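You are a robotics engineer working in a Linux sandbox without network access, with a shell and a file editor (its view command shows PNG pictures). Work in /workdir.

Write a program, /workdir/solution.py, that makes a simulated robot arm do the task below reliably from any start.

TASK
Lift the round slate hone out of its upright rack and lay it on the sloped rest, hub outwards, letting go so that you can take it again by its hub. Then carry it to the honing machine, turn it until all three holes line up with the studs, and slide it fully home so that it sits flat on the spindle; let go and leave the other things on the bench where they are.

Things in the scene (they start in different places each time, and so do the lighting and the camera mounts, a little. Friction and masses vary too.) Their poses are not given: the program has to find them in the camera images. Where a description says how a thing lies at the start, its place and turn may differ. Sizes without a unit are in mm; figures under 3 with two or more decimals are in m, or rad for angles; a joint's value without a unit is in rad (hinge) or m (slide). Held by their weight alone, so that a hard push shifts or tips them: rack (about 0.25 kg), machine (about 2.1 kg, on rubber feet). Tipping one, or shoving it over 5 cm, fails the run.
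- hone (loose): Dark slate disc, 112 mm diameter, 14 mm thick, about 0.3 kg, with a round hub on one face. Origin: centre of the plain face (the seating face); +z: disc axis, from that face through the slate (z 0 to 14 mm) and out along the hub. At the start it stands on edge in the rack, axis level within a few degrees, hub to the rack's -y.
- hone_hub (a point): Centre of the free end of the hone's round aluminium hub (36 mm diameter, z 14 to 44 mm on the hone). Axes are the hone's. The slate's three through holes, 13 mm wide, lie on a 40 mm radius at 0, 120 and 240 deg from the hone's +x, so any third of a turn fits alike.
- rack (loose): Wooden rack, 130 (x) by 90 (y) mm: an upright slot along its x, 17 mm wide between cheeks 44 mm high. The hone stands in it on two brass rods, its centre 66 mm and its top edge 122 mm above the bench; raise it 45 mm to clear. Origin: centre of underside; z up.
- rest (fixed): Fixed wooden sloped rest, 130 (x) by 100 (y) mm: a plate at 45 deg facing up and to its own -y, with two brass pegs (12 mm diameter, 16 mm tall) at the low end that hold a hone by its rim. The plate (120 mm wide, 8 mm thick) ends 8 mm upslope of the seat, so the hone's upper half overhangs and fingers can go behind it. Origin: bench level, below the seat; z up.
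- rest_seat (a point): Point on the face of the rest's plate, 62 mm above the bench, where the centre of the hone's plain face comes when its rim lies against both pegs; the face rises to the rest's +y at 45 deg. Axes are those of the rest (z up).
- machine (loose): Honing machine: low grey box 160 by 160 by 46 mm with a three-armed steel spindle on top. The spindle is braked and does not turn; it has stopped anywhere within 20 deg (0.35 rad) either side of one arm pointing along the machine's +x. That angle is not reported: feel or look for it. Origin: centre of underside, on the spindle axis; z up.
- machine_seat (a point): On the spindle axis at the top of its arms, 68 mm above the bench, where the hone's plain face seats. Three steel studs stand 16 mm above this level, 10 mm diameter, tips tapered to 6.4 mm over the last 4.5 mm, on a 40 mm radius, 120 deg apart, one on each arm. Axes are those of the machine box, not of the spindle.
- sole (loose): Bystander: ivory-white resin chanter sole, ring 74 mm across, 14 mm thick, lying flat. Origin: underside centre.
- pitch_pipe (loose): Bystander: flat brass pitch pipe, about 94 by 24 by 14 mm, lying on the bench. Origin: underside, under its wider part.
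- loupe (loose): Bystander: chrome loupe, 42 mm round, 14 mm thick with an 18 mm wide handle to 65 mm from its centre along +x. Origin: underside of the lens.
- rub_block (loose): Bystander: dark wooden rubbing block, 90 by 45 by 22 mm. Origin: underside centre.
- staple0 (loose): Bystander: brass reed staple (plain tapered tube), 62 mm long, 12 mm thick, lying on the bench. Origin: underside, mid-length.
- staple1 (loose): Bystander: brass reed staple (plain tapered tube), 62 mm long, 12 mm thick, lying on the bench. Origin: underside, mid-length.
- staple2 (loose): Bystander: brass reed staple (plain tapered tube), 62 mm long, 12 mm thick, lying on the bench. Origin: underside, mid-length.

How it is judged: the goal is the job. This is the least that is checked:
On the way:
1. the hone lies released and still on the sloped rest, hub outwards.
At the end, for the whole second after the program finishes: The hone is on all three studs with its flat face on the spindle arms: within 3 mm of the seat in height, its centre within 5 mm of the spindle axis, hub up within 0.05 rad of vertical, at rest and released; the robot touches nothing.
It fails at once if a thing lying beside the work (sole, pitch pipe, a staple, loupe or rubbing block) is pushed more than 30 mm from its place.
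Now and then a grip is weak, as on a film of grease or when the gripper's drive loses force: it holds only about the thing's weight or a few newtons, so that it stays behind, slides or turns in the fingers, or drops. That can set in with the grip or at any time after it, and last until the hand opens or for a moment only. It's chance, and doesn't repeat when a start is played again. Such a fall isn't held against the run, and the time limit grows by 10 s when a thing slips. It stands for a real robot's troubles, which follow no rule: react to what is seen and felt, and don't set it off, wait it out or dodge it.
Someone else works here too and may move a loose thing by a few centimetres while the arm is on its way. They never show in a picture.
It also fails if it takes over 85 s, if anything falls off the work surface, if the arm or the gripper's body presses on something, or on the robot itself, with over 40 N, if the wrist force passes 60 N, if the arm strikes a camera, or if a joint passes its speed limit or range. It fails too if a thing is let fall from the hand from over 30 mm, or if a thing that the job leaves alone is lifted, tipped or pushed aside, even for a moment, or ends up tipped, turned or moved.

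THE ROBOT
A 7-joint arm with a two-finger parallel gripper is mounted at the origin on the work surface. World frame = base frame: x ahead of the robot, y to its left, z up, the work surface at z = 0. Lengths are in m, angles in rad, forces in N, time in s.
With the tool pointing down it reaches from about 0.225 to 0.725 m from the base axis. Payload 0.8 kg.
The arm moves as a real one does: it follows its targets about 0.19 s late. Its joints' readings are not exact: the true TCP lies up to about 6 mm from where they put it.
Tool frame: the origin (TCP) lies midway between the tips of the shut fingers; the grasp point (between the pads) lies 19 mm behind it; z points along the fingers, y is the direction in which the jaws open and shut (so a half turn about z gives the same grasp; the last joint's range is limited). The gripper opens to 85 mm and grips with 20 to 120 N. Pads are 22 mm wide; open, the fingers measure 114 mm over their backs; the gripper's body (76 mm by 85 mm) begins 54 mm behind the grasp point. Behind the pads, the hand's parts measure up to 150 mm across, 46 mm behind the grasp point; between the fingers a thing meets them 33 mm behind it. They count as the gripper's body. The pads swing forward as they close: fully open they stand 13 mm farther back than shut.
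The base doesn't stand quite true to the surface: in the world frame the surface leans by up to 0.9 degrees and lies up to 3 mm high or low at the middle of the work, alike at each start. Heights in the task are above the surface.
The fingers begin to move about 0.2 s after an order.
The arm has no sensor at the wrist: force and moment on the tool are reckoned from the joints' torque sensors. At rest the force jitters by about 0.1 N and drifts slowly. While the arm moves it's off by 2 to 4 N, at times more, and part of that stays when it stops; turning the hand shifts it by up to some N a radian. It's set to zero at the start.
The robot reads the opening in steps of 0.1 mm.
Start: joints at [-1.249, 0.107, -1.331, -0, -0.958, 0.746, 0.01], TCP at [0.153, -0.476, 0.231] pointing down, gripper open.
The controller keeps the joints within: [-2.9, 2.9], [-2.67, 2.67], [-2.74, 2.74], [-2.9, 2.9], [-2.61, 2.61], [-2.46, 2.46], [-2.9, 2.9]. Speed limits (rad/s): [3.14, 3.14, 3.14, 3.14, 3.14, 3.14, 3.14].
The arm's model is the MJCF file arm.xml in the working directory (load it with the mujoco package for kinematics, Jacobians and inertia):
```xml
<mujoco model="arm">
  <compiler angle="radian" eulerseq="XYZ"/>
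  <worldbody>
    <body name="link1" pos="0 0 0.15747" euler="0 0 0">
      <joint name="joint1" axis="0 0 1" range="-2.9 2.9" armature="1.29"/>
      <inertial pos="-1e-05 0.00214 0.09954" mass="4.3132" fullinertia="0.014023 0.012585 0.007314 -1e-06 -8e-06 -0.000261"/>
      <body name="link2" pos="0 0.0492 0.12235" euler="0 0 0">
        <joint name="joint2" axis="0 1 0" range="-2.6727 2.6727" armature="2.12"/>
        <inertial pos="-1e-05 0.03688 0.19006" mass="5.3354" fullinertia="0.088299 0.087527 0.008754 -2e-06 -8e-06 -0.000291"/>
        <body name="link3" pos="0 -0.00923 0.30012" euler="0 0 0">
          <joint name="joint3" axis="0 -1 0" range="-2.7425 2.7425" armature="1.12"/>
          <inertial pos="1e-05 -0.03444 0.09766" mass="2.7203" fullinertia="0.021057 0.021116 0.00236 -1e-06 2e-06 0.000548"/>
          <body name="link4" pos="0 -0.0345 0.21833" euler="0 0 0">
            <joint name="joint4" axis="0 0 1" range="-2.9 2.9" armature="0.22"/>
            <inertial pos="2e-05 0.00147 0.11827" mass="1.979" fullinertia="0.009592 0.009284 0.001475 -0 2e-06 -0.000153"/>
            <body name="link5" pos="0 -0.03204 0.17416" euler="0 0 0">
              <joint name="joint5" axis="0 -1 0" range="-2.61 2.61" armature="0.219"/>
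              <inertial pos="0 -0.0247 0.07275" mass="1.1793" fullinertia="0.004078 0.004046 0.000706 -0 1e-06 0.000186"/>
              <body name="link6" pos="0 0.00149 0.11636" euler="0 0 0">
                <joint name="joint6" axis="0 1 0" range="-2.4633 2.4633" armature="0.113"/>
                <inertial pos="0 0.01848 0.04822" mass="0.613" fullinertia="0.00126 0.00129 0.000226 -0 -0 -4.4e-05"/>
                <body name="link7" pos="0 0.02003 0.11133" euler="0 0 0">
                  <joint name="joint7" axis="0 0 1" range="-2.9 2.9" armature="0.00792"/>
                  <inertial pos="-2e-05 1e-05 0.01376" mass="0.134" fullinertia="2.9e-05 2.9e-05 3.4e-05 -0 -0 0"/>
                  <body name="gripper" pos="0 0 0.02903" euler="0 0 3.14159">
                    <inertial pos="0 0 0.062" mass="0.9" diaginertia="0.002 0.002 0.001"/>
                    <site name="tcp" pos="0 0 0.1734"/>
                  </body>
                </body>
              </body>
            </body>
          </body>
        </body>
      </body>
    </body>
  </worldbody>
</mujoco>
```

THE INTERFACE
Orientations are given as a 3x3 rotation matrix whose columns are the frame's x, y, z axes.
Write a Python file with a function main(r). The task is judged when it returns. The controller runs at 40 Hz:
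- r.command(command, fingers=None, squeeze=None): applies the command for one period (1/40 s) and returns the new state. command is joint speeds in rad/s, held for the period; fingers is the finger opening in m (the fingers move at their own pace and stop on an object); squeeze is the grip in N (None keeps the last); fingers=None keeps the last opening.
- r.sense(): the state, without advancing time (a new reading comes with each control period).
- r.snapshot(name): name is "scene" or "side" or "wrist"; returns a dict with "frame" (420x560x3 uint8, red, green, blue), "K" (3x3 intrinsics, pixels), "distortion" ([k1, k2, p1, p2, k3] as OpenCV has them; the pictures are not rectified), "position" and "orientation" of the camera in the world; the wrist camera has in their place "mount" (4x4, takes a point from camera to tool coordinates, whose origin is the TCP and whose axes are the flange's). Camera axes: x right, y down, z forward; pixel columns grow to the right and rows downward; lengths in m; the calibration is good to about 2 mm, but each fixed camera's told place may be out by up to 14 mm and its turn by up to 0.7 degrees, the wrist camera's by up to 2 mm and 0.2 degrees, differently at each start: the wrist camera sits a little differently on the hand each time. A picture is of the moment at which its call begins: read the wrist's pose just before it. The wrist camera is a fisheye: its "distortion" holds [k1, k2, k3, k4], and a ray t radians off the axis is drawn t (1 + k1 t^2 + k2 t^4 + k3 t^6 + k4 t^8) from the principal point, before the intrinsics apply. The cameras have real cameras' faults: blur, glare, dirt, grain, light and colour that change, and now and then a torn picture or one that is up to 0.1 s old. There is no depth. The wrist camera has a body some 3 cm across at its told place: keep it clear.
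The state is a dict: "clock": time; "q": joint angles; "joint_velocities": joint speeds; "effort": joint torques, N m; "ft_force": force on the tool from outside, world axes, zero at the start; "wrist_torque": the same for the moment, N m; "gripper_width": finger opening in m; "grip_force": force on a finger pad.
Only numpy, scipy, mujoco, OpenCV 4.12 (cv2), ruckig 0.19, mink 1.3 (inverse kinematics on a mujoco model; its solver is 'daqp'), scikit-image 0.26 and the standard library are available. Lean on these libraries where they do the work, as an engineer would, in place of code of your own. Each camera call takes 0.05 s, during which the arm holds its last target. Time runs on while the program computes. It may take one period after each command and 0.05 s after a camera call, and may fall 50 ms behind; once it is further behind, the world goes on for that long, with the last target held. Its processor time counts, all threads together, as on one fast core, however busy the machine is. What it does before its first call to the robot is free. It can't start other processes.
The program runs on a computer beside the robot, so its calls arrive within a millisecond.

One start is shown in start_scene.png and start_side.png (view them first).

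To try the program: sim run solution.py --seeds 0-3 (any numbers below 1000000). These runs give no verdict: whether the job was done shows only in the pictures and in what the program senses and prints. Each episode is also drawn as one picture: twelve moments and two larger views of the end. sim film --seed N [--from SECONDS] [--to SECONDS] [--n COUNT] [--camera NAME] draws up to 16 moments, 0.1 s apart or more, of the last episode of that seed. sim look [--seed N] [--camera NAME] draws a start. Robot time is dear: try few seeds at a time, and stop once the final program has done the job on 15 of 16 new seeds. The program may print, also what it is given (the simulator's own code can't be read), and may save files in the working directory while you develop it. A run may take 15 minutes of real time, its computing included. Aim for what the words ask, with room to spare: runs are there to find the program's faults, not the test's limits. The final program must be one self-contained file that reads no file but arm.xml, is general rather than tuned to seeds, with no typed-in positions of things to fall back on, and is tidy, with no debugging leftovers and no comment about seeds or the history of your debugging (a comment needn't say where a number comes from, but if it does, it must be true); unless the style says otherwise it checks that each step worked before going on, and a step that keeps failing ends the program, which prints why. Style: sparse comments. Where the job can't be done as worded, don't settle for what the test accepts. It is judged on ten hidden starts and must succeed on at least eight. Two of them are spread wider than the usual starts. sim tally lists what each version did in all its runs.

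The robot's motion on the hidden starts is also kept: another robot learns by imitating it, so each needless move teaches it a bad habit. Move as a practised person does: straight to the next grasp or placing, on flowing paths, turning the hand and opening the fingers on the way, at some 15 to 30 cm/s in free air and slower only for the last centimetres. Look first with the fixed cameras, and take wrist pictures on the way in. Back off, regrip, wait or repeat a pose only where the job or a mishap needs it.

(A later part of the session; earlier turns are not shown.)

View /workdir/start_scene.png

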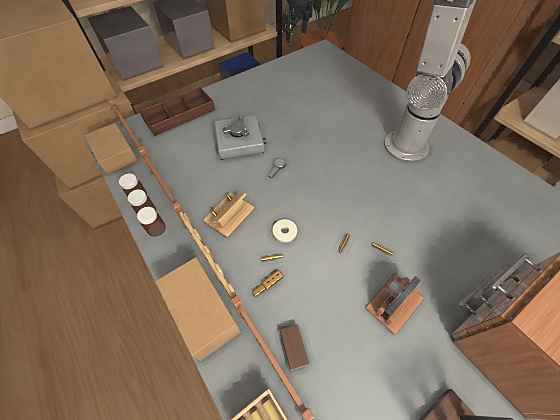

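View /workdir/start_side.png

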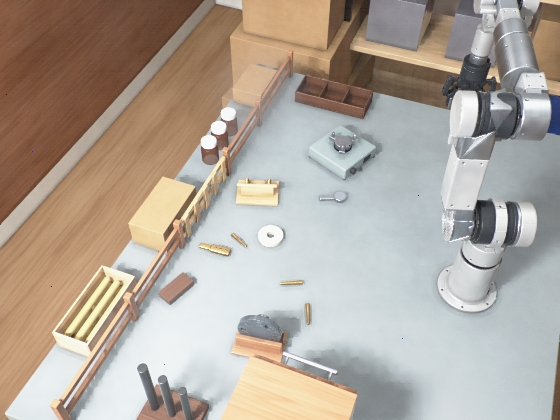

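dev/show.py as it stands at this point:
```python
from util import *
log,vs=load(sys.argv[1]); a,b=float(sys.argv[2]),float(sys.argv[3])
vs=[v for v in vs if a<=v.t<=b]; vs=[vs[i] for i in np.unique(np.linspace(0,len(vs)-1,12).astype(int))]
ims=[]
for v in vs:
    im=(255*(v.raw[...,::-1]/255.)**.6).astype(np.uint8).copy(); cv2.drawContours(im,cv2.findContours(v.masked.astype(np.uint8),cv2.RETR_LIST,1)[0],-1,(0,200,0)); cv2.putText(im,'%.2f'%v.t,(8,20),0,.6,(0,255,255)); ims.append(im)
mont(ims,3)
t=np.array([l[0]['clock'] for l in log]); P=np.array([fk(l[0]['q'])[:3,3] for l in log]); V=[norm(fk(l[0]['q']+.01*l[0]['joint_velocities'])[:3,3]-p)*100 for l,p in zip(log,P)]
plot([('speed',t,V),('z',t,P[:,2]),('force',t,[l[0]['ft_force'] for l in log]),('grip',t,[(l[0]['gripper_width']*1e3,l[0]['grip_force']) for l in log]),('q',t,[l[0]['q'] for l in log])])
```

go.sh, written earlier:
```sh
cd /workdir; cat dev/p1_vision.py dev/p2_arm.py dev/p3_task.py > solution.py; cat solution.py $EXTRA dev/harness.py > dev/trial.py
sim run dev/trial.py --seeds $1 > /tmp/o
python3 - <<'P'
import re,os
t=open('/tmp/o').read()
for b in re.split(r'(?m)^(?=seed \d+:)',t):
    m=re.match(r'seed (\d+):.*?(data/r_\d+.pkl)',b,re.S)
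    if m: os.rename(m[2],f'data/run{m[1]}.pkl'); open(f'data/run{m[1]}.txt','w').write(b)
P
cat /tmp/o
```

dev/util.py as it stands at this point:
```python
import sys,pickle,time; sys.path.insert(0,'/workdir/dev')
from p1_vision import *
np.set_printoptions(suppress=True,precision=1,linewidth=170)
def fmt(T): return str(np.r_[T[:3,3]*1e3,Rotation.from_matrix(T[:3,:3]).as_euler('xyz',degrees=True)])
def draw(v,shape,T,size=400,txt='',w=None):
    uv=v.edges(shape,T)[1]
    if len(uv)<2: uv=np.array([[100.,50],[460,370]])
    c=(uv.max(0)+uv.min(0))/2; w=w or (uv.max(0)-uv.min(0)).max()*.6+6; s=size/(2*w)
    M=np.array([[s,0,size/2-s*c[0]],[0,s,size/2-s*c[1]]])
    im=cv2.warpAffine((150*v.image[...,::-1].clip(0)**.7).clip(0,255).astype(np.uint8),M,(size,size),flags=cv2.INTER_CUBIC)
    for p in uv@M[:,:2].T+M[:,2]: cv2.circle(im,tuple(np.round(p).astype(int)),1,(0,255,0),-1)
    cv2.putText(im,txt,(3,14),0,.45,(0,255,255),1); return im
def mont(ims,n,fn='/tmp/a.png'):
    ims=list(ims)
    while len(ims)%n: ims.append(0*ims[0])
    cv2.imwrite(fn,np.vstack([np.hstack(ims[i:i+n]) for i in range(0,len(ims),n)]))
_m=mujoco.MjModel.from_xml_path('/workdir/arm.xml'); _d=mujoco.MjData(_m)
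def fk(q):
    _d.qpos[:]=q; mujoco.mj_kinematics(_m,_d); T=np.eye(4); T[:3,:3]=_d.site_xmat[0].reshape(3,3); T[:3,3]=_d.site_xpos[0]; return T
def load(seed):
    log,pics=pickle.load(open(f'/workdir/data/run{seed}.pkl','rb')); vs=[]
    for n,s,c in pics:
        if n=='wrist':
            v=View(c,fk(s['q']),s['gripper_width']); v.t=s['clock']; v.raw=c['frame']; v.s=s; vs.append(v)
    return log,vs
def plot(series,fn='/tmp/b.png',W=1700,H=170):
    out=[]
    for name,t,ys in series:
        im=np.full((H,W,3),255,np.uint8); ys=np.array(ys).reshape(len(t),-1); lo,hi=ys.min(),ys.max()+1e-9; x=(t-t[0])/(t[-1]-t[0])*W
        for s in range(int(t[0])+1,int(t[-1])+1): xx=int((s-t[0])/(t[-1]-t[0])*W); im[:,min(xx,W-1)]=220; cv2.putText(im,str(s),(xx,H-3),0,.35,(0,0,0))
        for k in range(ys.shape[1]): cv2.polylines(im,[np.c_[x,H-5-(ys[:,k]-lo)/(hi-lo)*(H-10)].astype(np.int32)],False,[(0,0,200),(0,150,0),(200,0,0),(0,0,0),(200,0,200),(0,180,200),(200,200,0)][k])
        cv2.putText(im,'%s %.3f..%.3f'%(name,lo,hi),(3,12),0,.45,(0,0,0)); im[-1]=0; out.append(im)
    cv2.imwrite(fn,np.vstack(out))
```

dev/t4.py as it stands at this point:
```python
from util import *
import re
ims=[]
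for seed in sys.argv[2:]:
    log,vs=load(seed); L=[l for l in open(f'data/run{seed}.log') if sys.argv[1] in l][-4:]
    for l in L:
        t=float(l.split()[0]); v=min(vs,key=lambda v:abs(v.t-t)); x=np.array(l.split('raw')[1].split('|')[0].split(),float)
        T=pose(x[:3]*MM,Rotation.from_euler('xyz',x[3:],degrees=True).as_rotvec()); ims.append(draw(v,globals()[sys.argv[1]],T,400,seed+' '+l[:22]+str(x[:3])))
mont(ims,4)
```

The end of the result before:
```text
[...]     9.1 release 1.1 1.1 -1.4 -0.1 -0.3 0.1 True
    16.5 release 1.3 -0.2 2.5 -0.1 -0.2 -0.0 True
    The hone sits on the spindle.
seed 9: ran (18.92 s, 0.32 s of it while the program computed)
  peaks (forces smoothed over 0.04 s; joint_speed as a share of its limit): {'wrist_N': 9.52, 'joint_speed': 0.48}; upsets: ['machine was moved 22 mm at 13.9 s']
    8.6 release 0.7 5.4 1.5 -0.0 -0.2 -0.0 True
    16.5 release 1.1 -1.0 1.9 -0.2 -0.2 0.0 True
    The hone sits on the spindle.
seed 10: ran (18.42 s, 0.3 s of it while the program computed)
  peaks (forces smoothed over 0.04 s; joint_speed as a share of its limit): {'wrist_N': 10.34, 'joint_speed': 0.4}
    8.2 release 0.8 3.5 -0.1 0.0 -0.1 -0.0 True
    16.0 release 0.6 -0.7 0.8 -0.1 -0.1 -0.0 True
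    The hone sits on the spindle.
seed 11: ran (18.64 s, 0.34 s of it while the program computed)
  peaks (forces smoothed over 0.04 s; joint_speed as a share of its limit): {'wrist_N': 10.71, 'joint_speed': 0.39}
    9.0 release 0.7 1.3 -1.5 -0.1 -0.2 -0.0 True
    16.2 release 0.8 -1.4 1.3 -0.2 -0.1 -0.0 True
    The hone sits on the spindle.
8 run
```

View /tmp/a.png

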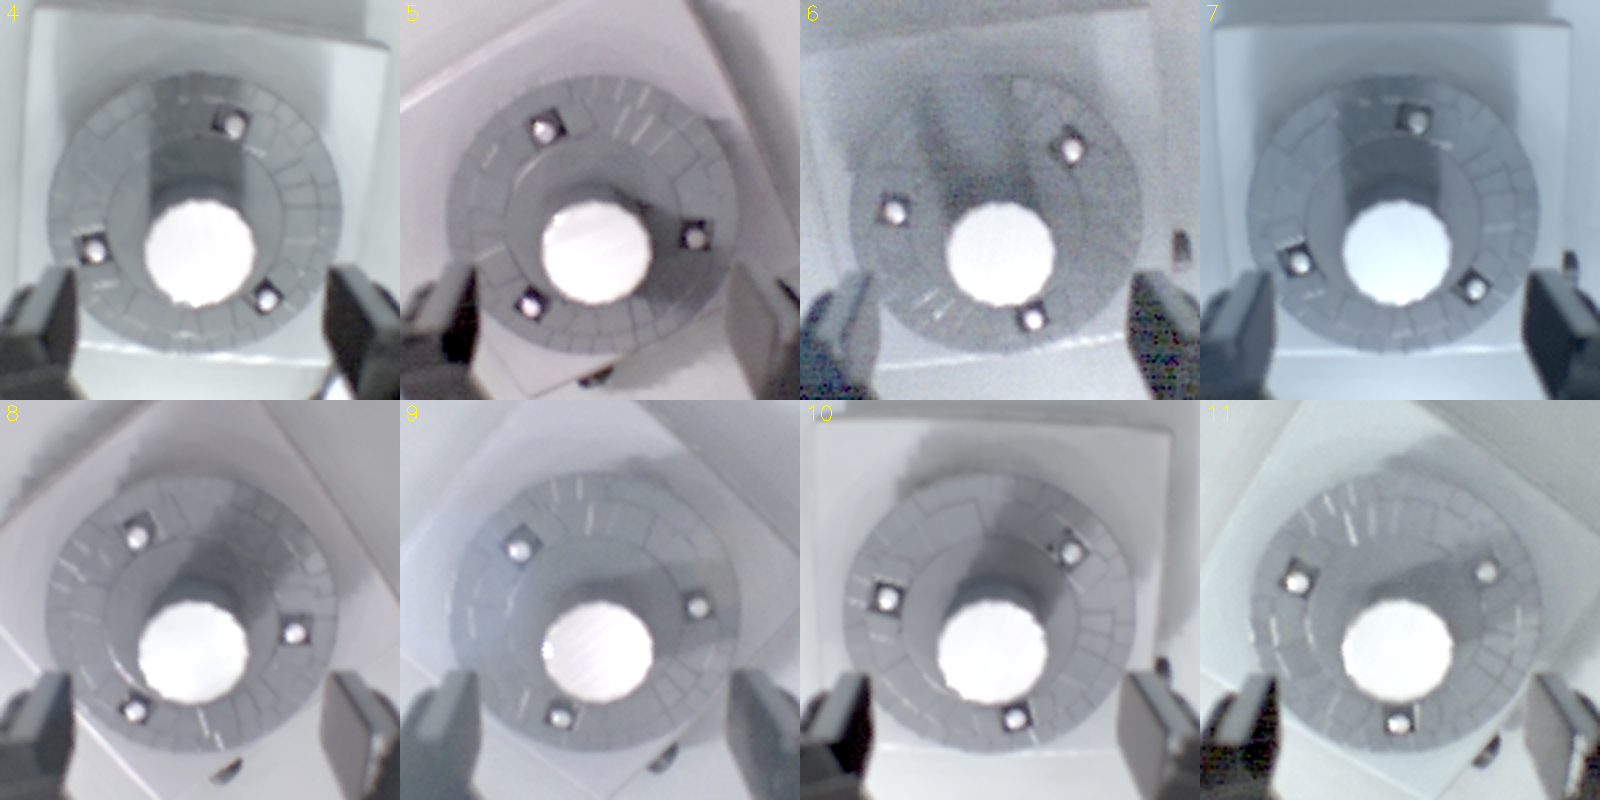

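```bash
cd /workdir; export OMP_NUM_THREADS=1 OPENBLAS_NUM_THREADS=1; cat > dev/stats.py <<'E'
from util import *
HOME = np.array([-1.249, 0.107, -1.331, 0, -0.958, 0.746, 0.01])
for seed in sys.argv[1:]:
    log,pics=pickle.load(open(f'data/run{seed}.pkl','rb'))
    t=np.array([l[0]['clock'] for l in log]); Q=HOME+np.cumsum([l[1] for l in log],0)/40; g=np.array([l[0]['grip_force'] for l in log]); f=np.array([l[2] or 0 for l in log]); F=np.array([l[0]['ft_force'] for l in log])
    k=np.flatnonzero(f==0)[-1]; P=np.array([fk(l[0]['q'])[:3,3] for l in log]); j=np.flatnonzero(P[:k,2]>P[k,2]+.017)[-1]
    dips=[round(t[i],1) for i in range(3,len(t)) if f[i]==0 and g[i-1]>65 and g[i]<=65]
    L=open(f'data/run{seed}.log').read().splitlines()
    sc={n:[float(l.split()[3]) for l in L if ' '+n+' ' in l] for n in('RACK','REST','DISC','HONE','MACHINE','SPINDLE')}
    print(seed,'err at tips',(P[j]-fk(Q[j])[:3,3])[:2]*1e3,'slide',(P[k-12]-P[j])[:2]*1e3,'dF',F[k-20:k-12].mean(0)-F[j-6:j].mean(0),'dips',dips,'jumps',{l.split()[1] for l in L if 'jump 0' not in l},' '.join('%s %d:%.2f'%(n,len(s),min(s,default=0)) for n,s in sc.items()),'gaps',np.sort(np.diff(t))[-1].round(3))
E
python3 dev/stats.py 4 5 6 7 8 9 10 11; for i in 4 5 6 7 8 9 10 11; do grep DISC data/run$i.log | sed -n 6p; done; python3 dev/show.py 9 0 20; sim tally | tail -2
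cat > dev/inj.py <<'E'


def _inject():
    import json
    plan=json.load(open('dev/plan.json'))
    ji=Job.__init__
    def init(s,r):
        ji(s,r); _J['job']=s
        key=min(plan,key=lambda k:norm(np.array(eval(k))-s.rest.T[:2,3]*1e3)); _J['p']=plan[key]; print('inject',plan[key])
    Job.__init__=init
    tk=Arm.tick
    def tick(a):
        p=_J.get('p',{}); j=_J.get('job')
        if 'drop' in p and j.held and a.fingers==0 and a.state['grip_force']>30 and j.by_hub==p['hub'] and 't0' not in _J: _J['t0']=a.clock+p['drop']
        if 't0' in _J and 0<a.clock-_J['t0']<.3:
            keep=a.fingers; a.fingers=j.grip_width+.005; tk(a); a.fingers=keep
        else: tk(a)
    Arm.tick=tick
    ss=Job.spindle_seat
    def seat(s):
        b=_J['p'].get('bias',[0,0,0]); return ss(s)@shift(b[0],b[1])@turn(Z,b[2]*DEG)
    Job.spindle_seat=seat
    global hunt_hone
    hh=hunt_hone
    def hunt_hone(*a):
        o=hh(*a); print('hunt %.2f'%o[0],_f(o[1]),'lean %.0f'%lean(o[1],BENCH)); return o
_inject()
E
echo '{"535,16":{"drop":0.35,"hub":false},"497,-28":{"drop":1.3,"hub":false},"540,32":{"drop":1.3,"hub":true},"627,-10":{"bias":[3,-2,4]}}' > dev/plan.json
EXTRA=dev/inj.py bash dev/go.sh 4-7 | grep -v -E "data/r_|printed"
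```

View /tmp/b.png

```text
4 err at tips [0.6 0.4] slide [-0.3 -0.4] dF [-0.4 -0.3  1.6] dips [] jumps set() RACK 5:0.37 REST 10:0.39 DISC 15:0.61 HONE 14:0.67 MACHINE 10:0.45 SPINDLE 4:0.55 gaps 0.075
5 err at tips [ 1.3 -0.2] slide [-1.1  0.4] dF [-0.4  0.3  1.2] dips [] jumps set() RACK 6:0.30 REST 11:0.48 DISC 15:0.70 HONE 14:0.59 MACHINE 11:0.42 SPINDLE 3:0.52 gaps 0.075
6 err at tips [0.6 0.5] slide [-0.4 -0.6] dF [ 0.7 -0.2  0. ] dips [] jumps set() RACK 7:0.33 REST 8:0.35 DISC 13:0.38 HONE 15:0.42 MACHINE 10:0.45 SPINDLE 4:0.53 gaps 0.075
7 err at tips [0.6 0.3] slide [-0.4 -0.3] dF [0.2 0.2 0.6] dips [] jumps set() RACK 5:0.43 REST 10:0.46 DISC 15:0.64 HONE 14:0.60 MACHINE 11:0.49 SPINDLE 3:0.51 gaps 0.075
8 err at tips [0.7 0.5] slide [ 0.1 -0.9] dF [ 0.5 -1.3 -0.4] dips [] jumps {'MACHINE'} RACK 5:0.44 REST 11:0.58 DISC 15:0.64 HONE 15:0.61 MACHINE 12:0.35 SPINDLE 3:0.61 gaps 0.075
9 err at tips [0.7 0.3] slide [ 0.1 -0.7] dF [-1.5 -0.5  0.2] dips [] jumps {'MACHINE'} RACK 5:0.37 REST 10:0.28 DISC 14:0.64 HONE 17:0.43 MACHINE 13:0.36 SPINDLE 4:0.20 gaps 0.075
10 err at tips [ 1.4 -0.3] slide [-1.2  0.2] dF [ 0.3 -0.5 -0.3] dips [] jumps set() RACK 5:0.49 REST 9:0.23 DISC 13:0.64 HONE 16:0.63 MACHINE 10:0.42 SPINDLE 3:0.51 gaps 0.075
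11 err at tips [ 0.8 -0.1] slide [-0.5 -0.1] dF [ 0.6 -1.1  0.1] dips [] jumps set() RACK 5:0.36 REST 11:0.57 DISC 15:0.60 HONE 14:0.56 MACHINE 11:0.49 SPINDLE 3:0.62 gaps 0.075
6.94 DISC    sc 0.95 miss 0 jump 0 raw 0.1 -7.2 24.6 -90.2 -0.1 0.6 | est 0.2 -7.4 24.3 -90.0 -0.1 0.2 | v 0.00
7.05 DISC    sc 0.92 miss 0 jump 0 raw -0.1 -7.1 25.0 -90.2 -0.1 0.6 | est 0.2 -7.3 24.5 -89.7 -0.1 0.5 | v 0.00
6.85 DISC    sc 0.85 miss 0 jump 0 raw 0.6 -6.9 22.8 -90.2 -0.1 0.6 | est 0.5 -6.9 23.8 -89.9 -0.1 0.5 | v 0.00
6.60 DISC    sc 0.92 miss 0 jump 0 raw -2.0 -7.7 25.2 -89.8 -0.1 0.4 | est -1.7 -7.8 24.8 -89.7 -0.1 0.1 | v 0.00
6.93 DISC    sc 0.95 miss 0 jump 0 raw -0.3 -7.8 24.3 -90.1 -0.1 0.7 | est -0.1 -8.0 23.9 -90.0 -0.1 0.6 | v 0.00
6.97 DISC    sc 0.90 miss 0 jump 0 raw -0.2 -6.6 25.9 -90.3 -0.1 0.6 | est 0.1 -7.2 24.7 -89.5 -0.1 0.4 | v 0.00
6.85 DISC    sc 0.81 miss 0 jump 0 raw 0.0 -8.4 24.9 -90.0 -0.1 1.3 | est 0.1 -8.3 25.2 -90.0 -0.1 0.8 | v 0.00
6.79 DISC    sc 0.81 miss 0 jump 0 raw -0.3 -6.5 25.5 -90.1 -0.1 0.4 | est 0.1 -7.2 24.0 -89.7 -0.1 0.2 | v 0.00
version 6, dev/trial.py: 8 runs, on seeds 4-11; peak wrist force 13 N, highest fall 0 mm, largest shift of a thing to be left alone 3 mm
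The program as it stands hasn't run.
seed 4: ran (10.24 s, 1.14 s of it while the program computed)
  peaks (forces smoothed over 0.04 s; joint_speed as a share of its limit): {'wrist_N': 4.02, 'joint_speed': 0.29}
    inject {'drop': 0.35, 'hub': False}
    6.7 s: the hone slipped out of the fingers
    6.7 release 130.1 237.4 -111.5 40.9 -24.5 -22.4 False
    hunt 0.78 536.7 187.0 48.5 141.7 -3.7 163.3 lean 142
    Stopped: the hone lies out of reach.
seed 5: ran (26.66 s, 1.16 s of it while the program computed)
  peaks (forces smoothed over 0.04 s; joint_speed as a share of its limit): {'wrist_N': 9.39, 'joint_speed': 0.75}
    inject {'drop': 1.3, 'hub': False}
    7.9 s: the hone slipped out of the fingers
    7.9 release -3.2 129.7 -13.2 10.5 0.9 0.8 False
    hunt 0.73 502.4 72.3 49.1 141.6 -2.4 162.3 lean 142
    17.1 release -0.5 2.0 -0.4 -0.2 -0.2 3.8 True
    24.3 release 0.8 -0.6 0.4 -0.1 -0.1 -0.0 True
    The hone sits on the spindle.
seed 6: ran (23.72 s, 1.12 s of it while the program computed)
  peaks (forces smoothed over 0.04 s; joint_speed as a share of its limit): {'wrist_N': 11.05, 'joint_speed': 0.38}
    inject {'drop': 1.3, 'hub': True}
    8.3 release 1.1 1.4 -1.1 -0.1 -0.4 0.1 True
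    13.6 s: the hone slipped out of the fingers
    13.6 release -39.3 -159.4 230.9 -44.5 6.6 6.8 False
    hunt 0.62 482.8 -184.4 11.9 2.2 2.2 0.1 lean 4
    21.3 release 1.1 -1.0 2.6 -0.2 -0.2 -0.0 True
    The hone sits on the spindle.
seed 7: ran (20.26 s, 0.36 s of it while the program computed)
  peaks (forces smoothed over 0.04 s; joint_speed as a share of its limit): {'wrist_N': 11.96, 'joint_speed': 0.5}
    inject {'bias': [3, -2, 4]}
    8.3 release 1.8 4.5 0.8 -0.1 -0.2 0.1 True
    17.9 release 1.0 -1.7 2.8 0.3 0.1 5.6 True
    The hone sits on the spindle.
seed 4 drawn, picture: /workdir/pics/film_34_4.png
seed 5 drawn, picture: /workdir/pics/film_34_5.png
seed 6 drawn, picture: /workdir/pics/film_34_6.png
seed 7 drawn, picture: /workdir/pics/film_34_7.png
4 run
```

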